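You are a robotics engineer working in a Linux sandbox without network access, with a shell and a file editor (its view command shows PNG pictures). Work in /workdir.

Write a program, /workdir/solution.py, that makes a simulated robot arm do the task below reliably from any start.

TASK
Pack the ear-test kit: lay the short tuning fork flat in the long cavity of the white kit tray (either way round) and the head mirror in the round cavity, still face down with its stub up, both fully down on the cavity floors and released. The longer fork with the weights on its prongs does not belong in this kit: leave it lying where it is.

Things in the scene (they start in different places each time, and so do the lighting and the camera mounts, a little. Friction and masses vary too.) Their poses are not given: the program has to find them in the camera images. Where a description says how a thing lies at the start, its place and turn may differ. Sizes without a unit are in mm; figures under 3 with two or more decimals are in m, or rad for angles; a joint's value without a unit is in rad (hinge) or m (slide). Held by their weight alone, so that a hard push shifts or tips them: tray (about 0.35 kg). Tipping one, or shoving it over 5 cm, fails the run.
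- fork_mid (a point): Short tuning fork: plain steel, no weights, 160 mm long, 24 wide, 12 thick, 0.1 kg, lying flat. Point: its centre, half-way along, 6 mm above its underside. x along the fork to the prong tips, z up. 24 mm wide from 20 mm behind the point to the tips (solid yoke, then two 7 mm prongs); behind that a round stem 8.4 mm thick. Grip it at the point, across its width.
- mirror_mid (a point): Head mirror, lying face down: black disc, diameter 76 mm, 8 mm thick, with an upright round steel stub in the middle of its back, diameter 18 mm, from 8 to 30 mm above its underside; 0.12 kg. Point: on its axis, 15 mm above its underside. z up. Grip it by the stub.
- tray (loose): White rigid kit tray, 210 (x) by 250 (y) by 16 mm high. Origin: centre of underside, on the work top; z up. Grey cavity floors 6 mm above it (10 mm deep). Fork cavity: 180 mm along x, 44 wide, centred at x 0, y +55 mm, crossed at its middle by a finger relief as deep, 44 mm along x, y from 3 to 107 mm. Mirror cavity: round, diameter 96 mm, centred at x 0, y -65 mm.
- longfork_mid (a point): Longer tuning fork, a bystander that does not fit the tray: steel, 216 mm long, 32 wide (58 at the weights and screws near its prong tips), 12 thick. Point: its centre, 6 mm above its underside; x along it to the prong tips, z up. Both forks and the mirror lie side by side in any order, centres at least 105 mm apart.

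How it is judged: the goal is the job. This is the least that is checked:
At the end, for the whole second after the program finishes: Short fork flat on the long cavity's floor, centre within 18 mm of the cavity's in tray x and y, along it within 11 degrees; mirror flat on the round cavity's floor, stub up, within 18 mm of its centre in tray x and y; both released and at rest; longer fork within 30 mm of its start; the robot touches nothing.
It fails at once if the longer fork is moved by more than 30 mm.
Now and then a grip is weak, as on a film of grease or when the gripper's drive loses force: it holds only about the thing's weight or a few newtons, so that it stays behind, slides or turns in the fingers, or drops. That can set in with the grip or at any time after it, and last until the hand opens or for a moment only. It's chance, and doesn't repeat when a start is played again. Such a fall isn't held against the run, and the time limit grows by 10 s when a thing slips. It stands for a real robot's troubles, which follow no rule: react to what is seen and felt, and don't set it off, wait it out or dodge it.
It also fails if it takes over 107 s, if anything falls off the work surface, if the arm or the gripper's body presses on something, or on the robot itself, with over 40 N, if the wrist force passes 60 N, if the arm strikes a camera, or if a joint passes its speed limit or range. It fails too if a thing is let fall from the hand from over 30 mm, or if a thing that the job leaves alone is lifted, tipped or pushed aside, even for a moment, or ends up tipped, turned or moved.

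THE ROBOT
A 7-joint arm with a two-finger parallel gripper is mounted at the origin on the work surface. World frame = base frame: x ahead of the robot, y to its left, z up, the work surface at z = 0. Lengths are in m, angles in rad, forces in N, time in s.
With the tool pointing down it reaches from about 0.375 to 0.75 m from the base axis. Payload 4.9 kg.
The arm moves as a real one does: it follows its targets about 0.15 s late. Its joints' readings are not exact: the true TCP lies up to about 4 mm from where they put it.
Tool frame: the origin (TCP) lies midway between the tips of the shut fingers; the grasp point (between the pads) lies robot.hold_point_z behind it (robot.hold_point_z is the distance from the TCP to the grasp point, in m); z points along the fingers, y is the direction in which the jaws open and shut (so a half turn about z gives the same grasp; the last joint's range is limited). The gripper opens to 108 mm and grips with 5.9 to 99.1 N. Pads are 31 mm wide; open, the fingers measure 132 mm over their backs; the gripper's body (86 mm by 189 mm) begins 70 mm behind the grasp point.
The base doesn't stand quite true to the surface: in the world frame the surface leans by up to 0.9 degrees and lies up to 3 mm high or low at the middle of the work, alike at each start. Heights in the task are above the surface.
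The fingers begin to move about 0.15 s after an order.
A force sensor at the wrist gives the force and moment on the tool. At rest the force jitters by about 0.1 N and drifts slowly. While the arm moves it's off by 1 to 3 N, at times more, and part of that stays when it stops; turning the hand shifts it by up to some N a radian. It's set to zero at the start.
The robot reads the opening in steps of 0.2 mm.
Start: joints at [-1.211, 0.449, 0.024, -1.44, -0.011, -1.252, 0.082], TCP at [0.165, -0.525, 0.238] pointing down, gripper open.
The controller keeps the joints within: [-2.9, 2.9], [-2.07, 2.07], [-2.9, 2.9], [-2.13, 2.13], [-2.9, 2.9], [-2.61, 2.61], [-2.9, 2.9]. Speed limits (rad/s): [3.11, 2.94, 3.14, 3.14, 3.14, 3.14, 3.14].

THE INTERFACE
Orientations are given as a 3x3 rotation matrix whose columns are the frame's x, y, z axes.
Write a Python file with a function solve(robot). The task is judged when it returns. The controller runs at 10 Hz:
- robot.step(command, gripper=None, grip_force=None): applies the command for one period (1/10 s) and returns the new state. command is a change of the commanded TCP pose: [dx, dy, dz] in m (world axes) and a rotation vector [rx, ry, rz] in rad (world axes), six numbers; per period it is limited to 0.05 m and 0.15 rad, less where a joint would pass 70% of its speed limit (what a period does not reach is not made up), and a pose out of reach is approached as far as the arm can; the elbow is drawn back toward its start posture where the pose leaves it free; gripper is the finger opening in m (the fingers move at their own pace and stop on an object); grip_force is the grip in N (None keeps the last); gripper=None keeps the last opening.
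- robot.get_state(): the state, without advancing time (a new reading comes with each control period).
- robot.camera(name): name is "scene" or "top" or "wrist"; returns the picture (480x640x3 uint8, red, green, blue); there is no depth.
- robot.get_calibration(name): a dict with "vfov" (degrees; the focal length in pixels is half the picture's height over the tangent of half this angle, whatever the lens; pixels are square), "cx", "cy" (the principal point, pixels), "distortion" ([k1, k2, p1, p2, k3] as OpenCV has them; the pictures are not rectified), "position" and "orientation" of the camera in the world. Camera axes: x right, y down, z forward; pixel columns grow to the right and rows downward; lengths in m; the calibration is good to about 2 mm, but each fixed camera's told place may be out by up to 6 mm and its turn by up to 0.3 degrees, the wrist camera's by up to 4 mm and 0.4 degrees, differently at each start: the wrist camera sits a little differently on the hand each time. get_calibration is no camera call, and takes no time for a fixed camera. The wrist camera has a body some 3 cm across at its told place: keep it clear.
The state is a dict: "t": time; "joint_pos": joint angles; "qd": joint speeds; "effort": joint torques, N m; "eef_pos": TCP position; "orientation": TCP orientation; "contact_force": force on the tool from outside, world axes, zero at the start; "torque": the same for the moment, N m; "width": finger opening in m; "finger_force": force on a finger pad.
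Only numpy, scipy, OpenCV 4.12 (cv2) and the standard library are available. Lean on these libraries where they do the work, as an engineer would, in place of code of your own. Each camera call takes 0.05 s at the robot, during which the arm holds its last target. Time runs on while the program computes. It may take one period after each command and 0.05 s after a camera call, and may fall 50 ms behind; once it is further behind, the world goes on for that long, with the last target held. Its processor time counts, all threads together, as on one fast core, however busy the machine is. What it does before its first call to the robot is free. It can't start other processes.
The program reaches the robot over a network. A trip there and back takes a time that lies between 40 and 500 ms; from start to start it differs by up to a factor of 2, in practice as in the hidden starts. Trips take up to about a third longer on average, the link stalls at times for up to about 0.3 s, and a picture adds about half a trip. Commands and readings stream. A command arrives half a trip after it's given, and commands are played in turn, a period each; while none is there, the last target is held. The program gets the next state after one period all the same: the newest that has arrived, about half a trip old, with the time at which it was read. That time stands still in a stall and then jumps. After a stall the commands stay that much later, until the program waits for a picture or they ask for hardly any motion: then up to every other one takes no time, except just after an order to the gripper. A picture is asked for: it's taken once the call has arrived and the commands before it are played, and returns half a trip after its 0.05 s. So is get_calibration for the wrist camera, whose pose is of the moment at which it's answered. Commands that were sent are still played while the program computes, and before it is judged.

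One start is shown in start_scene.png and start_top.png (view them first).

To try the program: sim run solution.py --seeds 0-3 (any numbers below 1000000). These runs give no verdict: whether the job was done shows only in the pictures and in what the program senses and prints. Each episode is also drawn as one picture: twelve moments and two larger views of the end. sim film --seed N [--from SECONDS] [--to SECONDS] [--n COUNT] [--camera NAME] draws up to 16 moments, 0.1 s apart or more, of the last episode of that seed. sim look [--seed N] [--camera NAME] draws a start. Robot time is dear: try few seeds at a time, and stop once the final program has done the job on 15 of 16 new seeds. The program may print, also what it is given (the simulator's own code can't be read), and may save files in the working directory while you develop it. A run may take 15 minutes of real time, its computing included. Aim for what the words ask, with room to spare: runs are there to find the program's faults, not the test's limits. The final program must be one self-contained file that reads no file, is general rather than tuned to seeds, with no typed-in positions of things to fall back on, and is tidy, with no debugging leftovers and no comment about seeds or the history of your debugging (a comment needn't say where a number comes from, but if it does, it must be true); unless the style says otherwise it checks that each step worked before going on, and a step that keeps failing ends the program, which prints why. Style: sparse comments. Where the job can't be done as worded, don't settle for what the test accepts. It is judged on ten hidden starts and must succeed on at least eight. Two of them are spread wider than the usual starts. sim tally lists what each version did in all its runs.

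View /workdir/start_scene.png

View /workdir/start_top.png

```bash
cd /workdir; ls -la; sim --help; sim run --help; nproc; python3 -V
```

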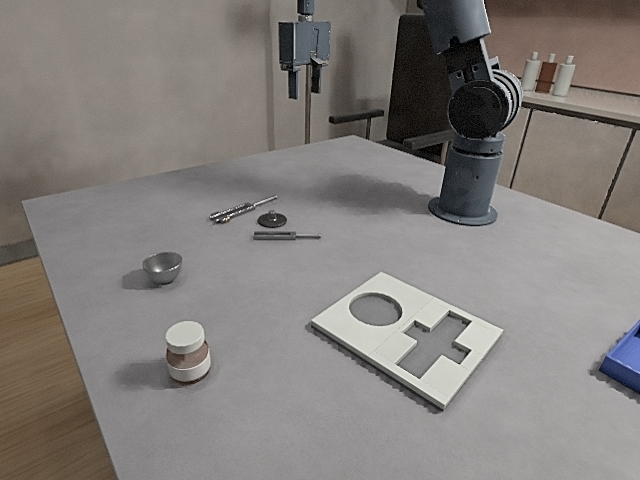

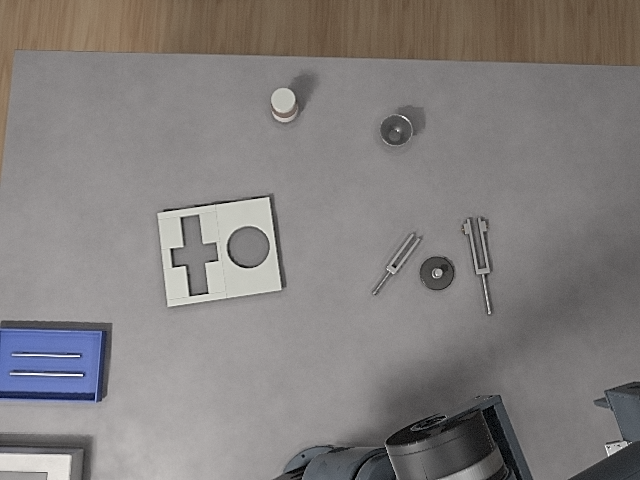

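```text
total 800
drwxr-xr-x  3 agent agent   4096 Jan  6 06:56 .
drwxr-xr-x 23 root  root    4096 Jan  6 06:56 ..
drwxr-xr-x  2 agent agent   4096 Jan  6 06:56 pics
-rw-r--r--  1 agent agent 414021 Jan  1  1970 start_scene.png
-rw-r--r--  1 agent agent 387319 Jan  1  1970 start_top.png
usage: sim [-h] {run,look,film,tally} ...

positional arguments:
  {run,look,film,tally}

options:
  -h, --help            show this help message and exit
usage: sim run [-h] [--seeds SEEDS] [--film] program

positional arguments:
  program

options:
  -h, --help     show this help message and exit
  --seeds SEEDS
  --film
4
Python 3.13.15
```

```bash
cd /workdir; sim look --help; sim film --help; for s in 1 2 3 4 5 6 7 8 9 10 11 12; do sim look --seed $s --camera top; done; sim look --seed 1 --camera wrist; ls pics; python3 -c "import matplotlib; print(1)"
```

```text
usage: sim look [-h] [--seed SEED] [--camera CAMERA]

options:
  -h, --help       show this help message and exit
  --seed SEED
  --camera CAMERA
usage: sim film [-h] [--seed SEED] [--from START] [--to STOP] [--n N]
                [--camera CAMERA]

options:
  -h, --help       show this help message and exit
  --seed SEED
  --from START
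  --to STOP
  --n N
  --camera CAMERA
picture: /workdir/pics/look_1.png
picture: /workdir/pics/look_2.png
picture: /workdir/pics/look_3.png
picture: /workdir/pics/look_4.png
picture: /workdir/pics/look_5.png
picture: /workdir/pics/look_6.png
picture: /workdir/pics/look_7.png
picture: /workdir/pics/look_8.png
picture: /workdir/pics/look_9.png
picture: /workdir/pics/look_10.png
picture: /workdir/pics/look_11.png
picture: /workdir/pics/look_12.png
picture: /workdir/pics/look_13.png
look_1.png
look_10.png
look_11.png
look_12.png
look_13.png
look_2.png
look_3.png
look_4.png
look_5.png
look_6.png
look_7.png
look_8.png
look_9.png
Traceback (most recent call last):
  File "<string>", line 1, in <module>
    import matplotlib; print(1)
    ^^^^^^^^^^^^^^^^^
ModuleNotFoundError: No module named 'matplotlib'
```

```bash
cd /workdir; python3 -c "
import cv2,numpy as np
I=[cv2.imread(f'pics/look_{i}.png') for i in range(1,13)]
print(I[0].shape)
cv2.imwrite('m.png',np.vstack([np.hstack(I[3*r:3*r+3]) for r in range(4)]))"
```

View /workdir/m.png

View /workdir/pics/look_13.png

```text
(480, 640, 3)
```

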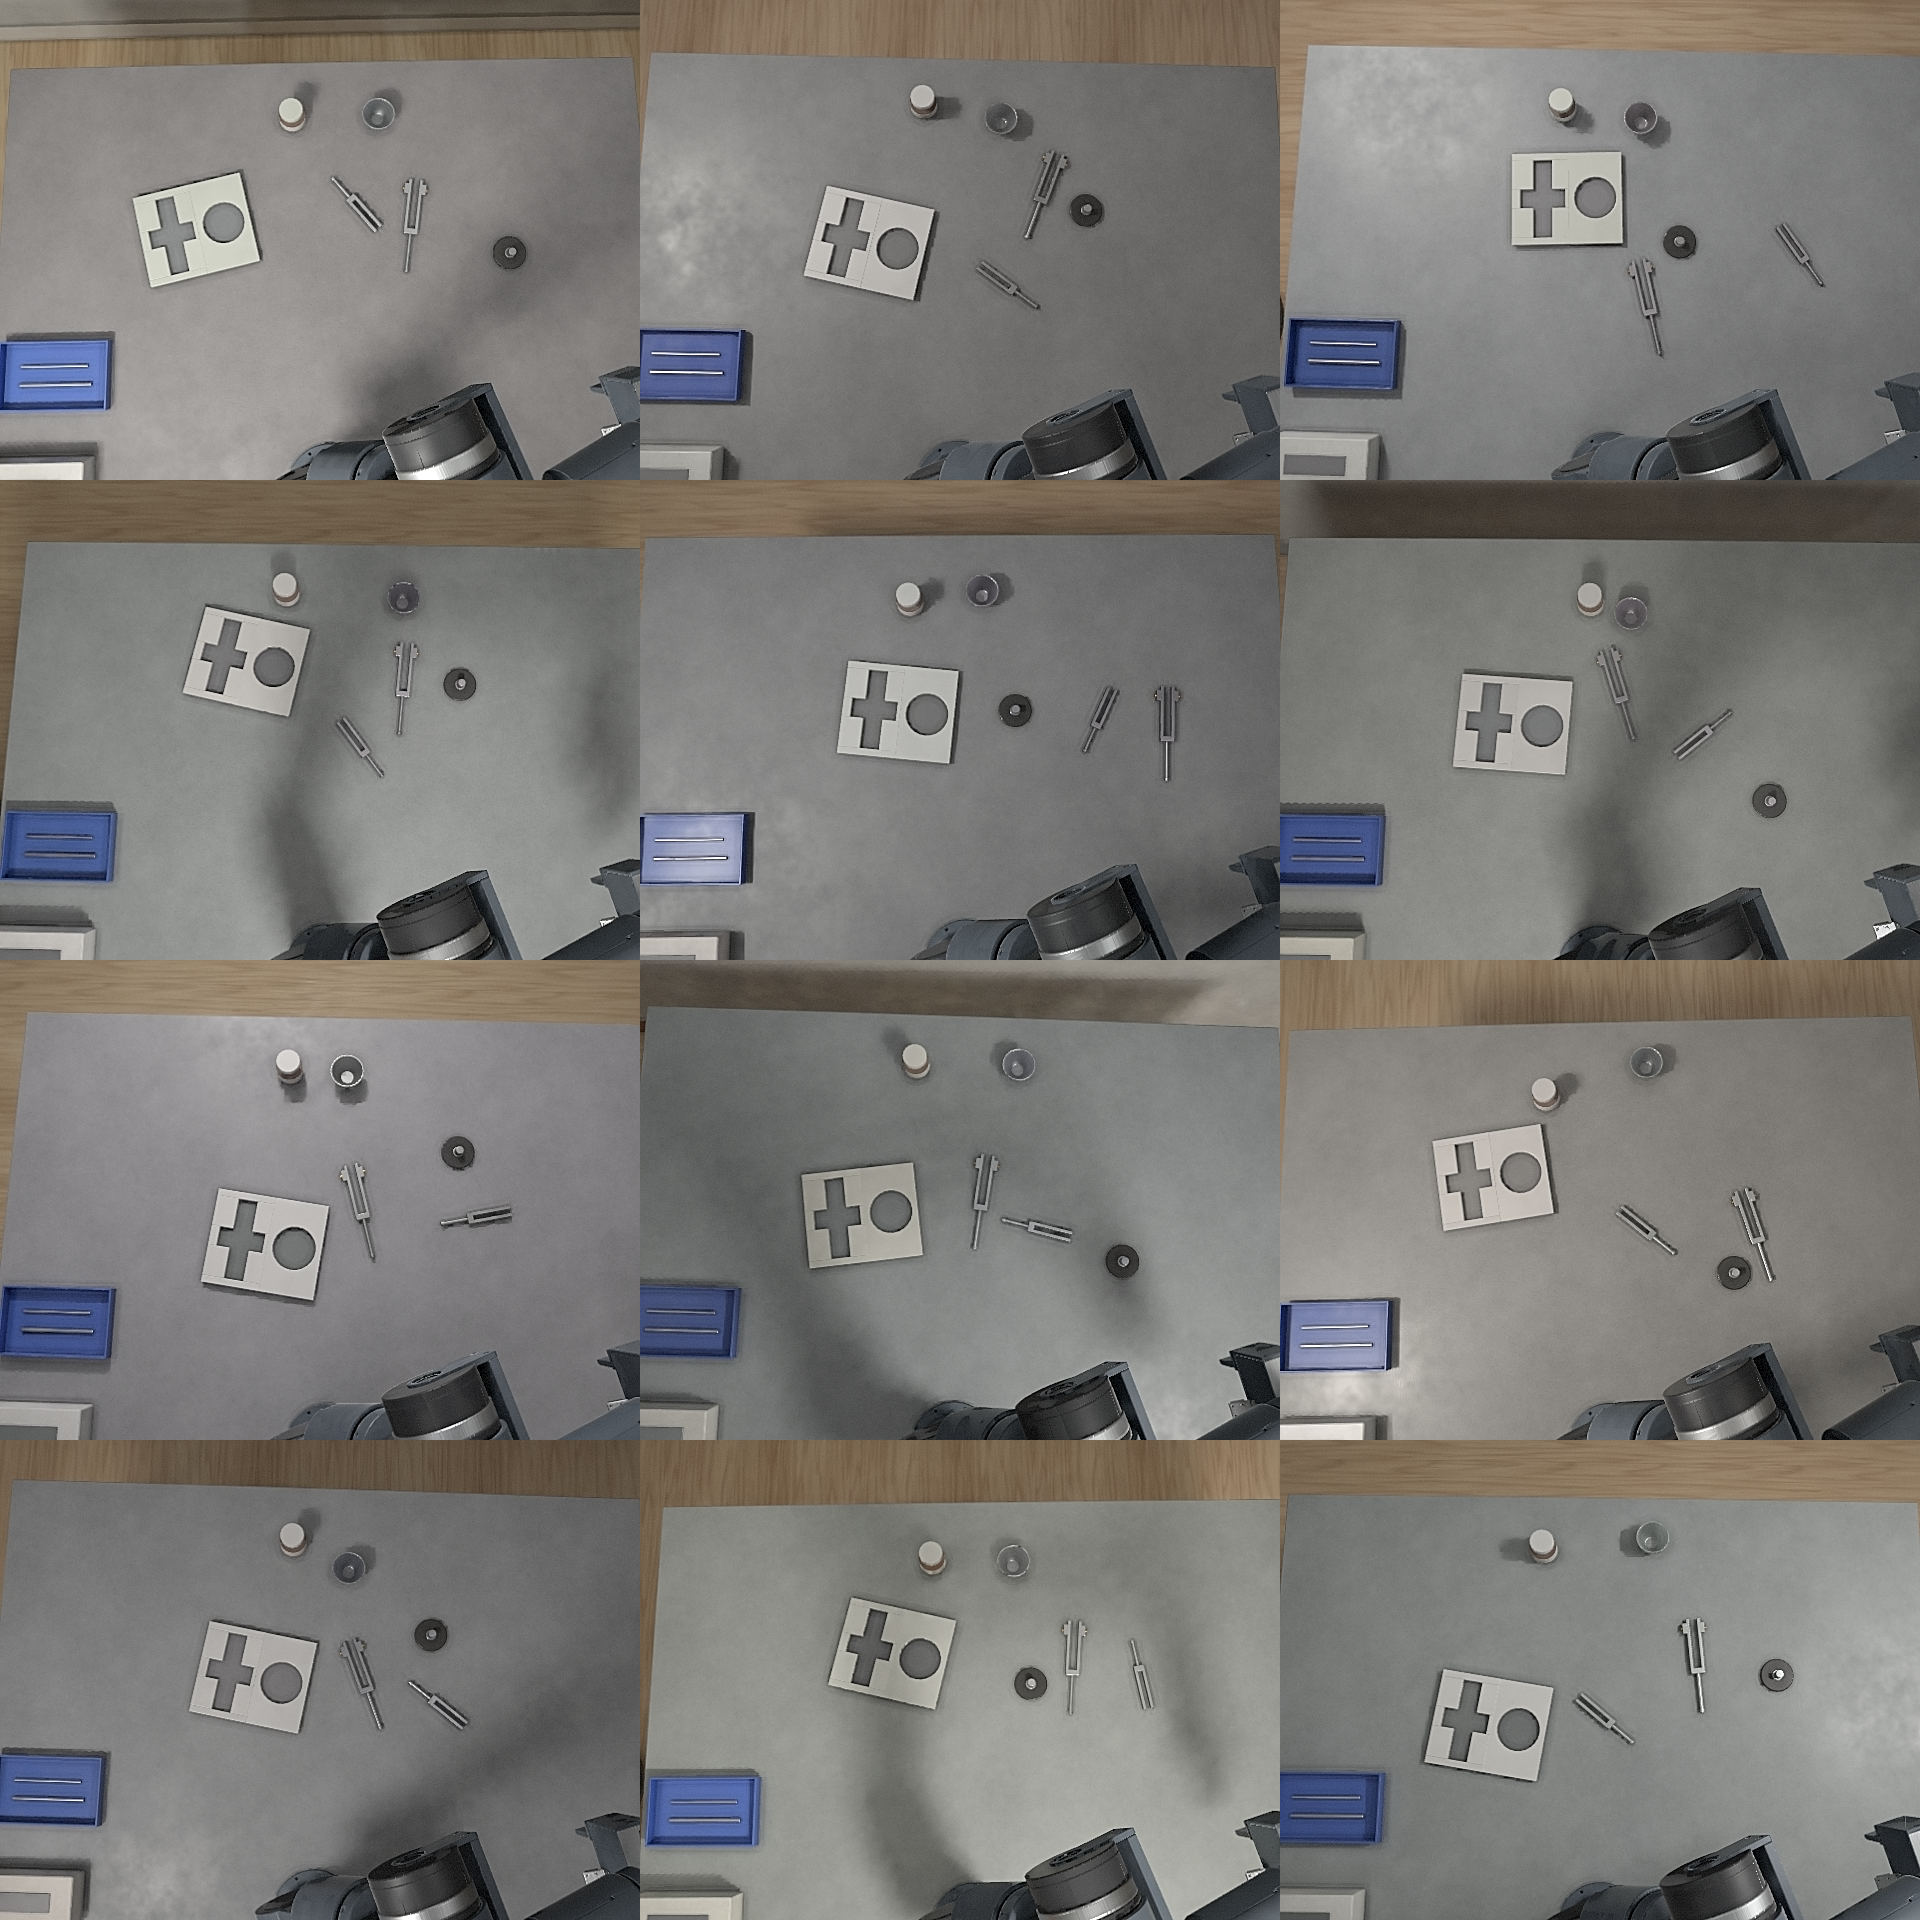

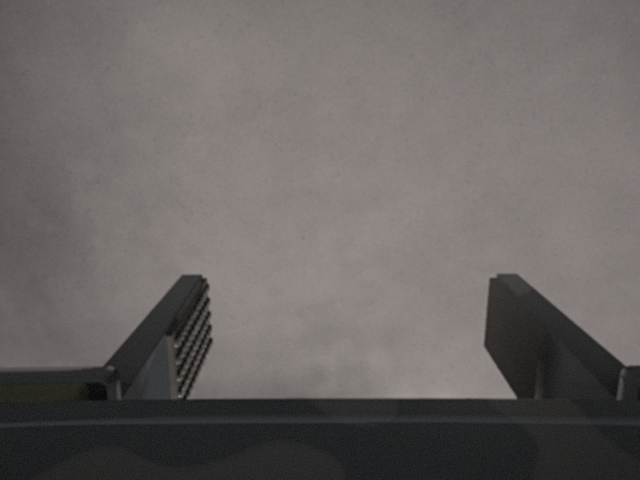

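```bash
cd /workdir; mkdir -p data; cat > probe.py <<'E'
import numpy as np, pickle, time
def solve(robot):
    np.set_printoptions(precision=4,suppress=True)
    print([a for a in dir(robot) if not a.startswith('_')], robot.hold_point_z)
    s=robot.get_state(); print(s)
    D={}
    for n in ('top','scene','wrist'):
        c=robot.get_calibration(n); print(n,c); D[n]=(robot.camera(n),c)
        print(robot.get_state()['t'])
    D['s']=s
    pickle.dump(D,open('data/p%d.pkl'%(time.time()*1000%1e7),'wb'))
E
sim run probe.py --seeds 1-2; ls data
```

```text
seed 1: ran (4.64 s)
  peaks (forces smoothed over 0.04 s; joint_speed as a share of its limit): {'wrist_N': 0.02, 'joint_speed': 0.0}
  printed:
    ['Unreachable', 'camera', 'get_calibration', 'get_state', 'hold_point_z', 'step'] 0.0115
    {'t': 0.0, 'joint_pos': array([-1.2108,  0.4493,  0.0244, -1.4406, -0.011 , -1.2523,  0.0816]), 'qd': array([-0.0012, -0.0002,  0.0014,  0.001 ,  0.0009,  0.0015,  0.0007]), 'effort': array([ -0.3282, -43.6857,  -2.121 ,  14.8437,  -0.8711,  -0.0001,
             0.0092]), 'eef_pos': array([ 0.1645, -0.5246,  0.2383]), 'orientation': array([[ 0.2992, -0.9542, -0.0001],
           [-0.9542, -0.2992,  0.0005],
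           [-0.0005, -0.    , -1.    ]]), 'contact_force': array([0., 0., 0.]), 'torque': array([ 0.0039, -0.009 ,  0.0027]), 'finger_force': 0.0, 'width': 0.107576}
    top {'vfov': 41.81363337470199, 'cx': 335.72449783480084, 'cy': 242.66469157947034, 'distortion': array([-0.0157,  0.    ,  0.    ,  0.    ,  0.    ]), 'position': array([ 0.3129, -0.0297,  1.4202]), 'orientation': array([[-0.0199, -0.9883,  0.151 ],
           [-0.9997,  0.0218,  0.0105],
           [-0.0137, -0.1508, -0.9885]])}
    0.5917
    scene {'vfov': 60.21062265626125, 'cx': 310.67494980085905, 'cy': 236.90533536097712, 'distortion': array([-0.0132,  0.    ,  0.    ,  0.    ,  0.    ]), 'position': array([0.9772, 0.5325, 0.4945]), 'orientation': array([[-0.763 ,  0.3471, -0.5453],
           [ 0.6463,  0.4225, -0.6355],
           [ 0.0098, -0.8373, -0.5467]])}
    1.5
    wrist {'vfov': 49.77571541454501, 'cx': 321.8689464026956, 'cy': 231.98288795835347, 'distortion': array([0.0517, 0.    , 0.    , 0.    , 0.    ]), 'position': array([ 0.2019, -0.5995,  0.4277]), 'orientation': array([[-0.9539, -0.2892, -0.0808],
           [-0.3003,  0.9191,  0.2553],
           [ 0.0004,  0.2678, -0.9635]])}
    3.0833
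seed 2: ran (4.43 s)
  peaks (forces smoothed over 0.04 s; joint_speed as a share of its limit): {'wrist_N': 0.02, 'joint_speed': 0.0}
  printed:
    ['Unreachable', 'camera', 'get_calibration', 'get_state', 'hold_point_z', 'step'] 0.0115
    {'t': 0.0, 'joint_pos': array([-1.2108,  0.4493,  0.0244, -1.4406, -0.0111, -1.2523,  0.0816]), 'qd': array([ 0.001 ,  0.0003,  0.0007, -0.0012,  0.0007,  0.0008,  0.0003]), 'effort': array([ -0.3297, -43.6951,  -2.1363,  14.8313,  -0.8775,  -0.0034,
            -0.0018]), 'eef_pos': array([ 0.1645, -0.5246,  0.2383]), 'orientation': array([[ 0.2992, -0.9542, -0.0001],
           [-0.9542, -0.2992,  0.0005],
           [-0.0005, -0.    , -1.    ]]), 'contact_force': array([0., 0., 0.]), 'torque': array([ 0.001 ,  0.0052, -0.0028]), 'finger_force': 0.0, 'width': 0.107576}
    top {'vfov': 41.81363337470199, 'cx': 335.72449783480084, 'cy': 242.66469157947034, 'distortion': array([-0.0157,  0.    ,  0.    ,  0.    ,  0.    ]), 'position': array([ 0.3243, -0.0128,  1.4257]), 'orientation': array([[ 0.0144, -0.9889,  0.148 ],
           [-0.9998, -0.0163, -0.0114],
           [ 0.0137, -0.1478, -0.9889]])}
    0.5917
    scene {'vfov': 60.21062265626125, 'cx': 310.67494980085905, 'cy': 236.90533536097712, 'distortion': array([-0.0132,  0.    ,  0.    ,  0.    ,  0.    ]), 'position': array([0.9936, 0.5599, 0.5189]), 'orientation': array([[-0.7773,  0.3554, -0.5192],
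           [ 0.6289,  0.4142, -0.658 ],
           [-0.0188, -0.8379, -0.5454]])}
    1.4417
    wrist {'vfov': 49.77571541454501, 'cx': 321.8689464026956, 'cy': 231.98288795835347, 'distortion': array([0.0517, 0.    , 0.    , 0.    , 0.    ]), 'position': array([ 0.2019, -0.5995,  0.4277]), 'orientation': array([[-0.9539, -0.2892, -0.0808],
           [-0.3003,  0.9191,  0.2553],
           [ 0.0004,  0.2678, -0.9635]])}
    2.7917
2 run
p8653553.pkl
p8653662.pkl
```

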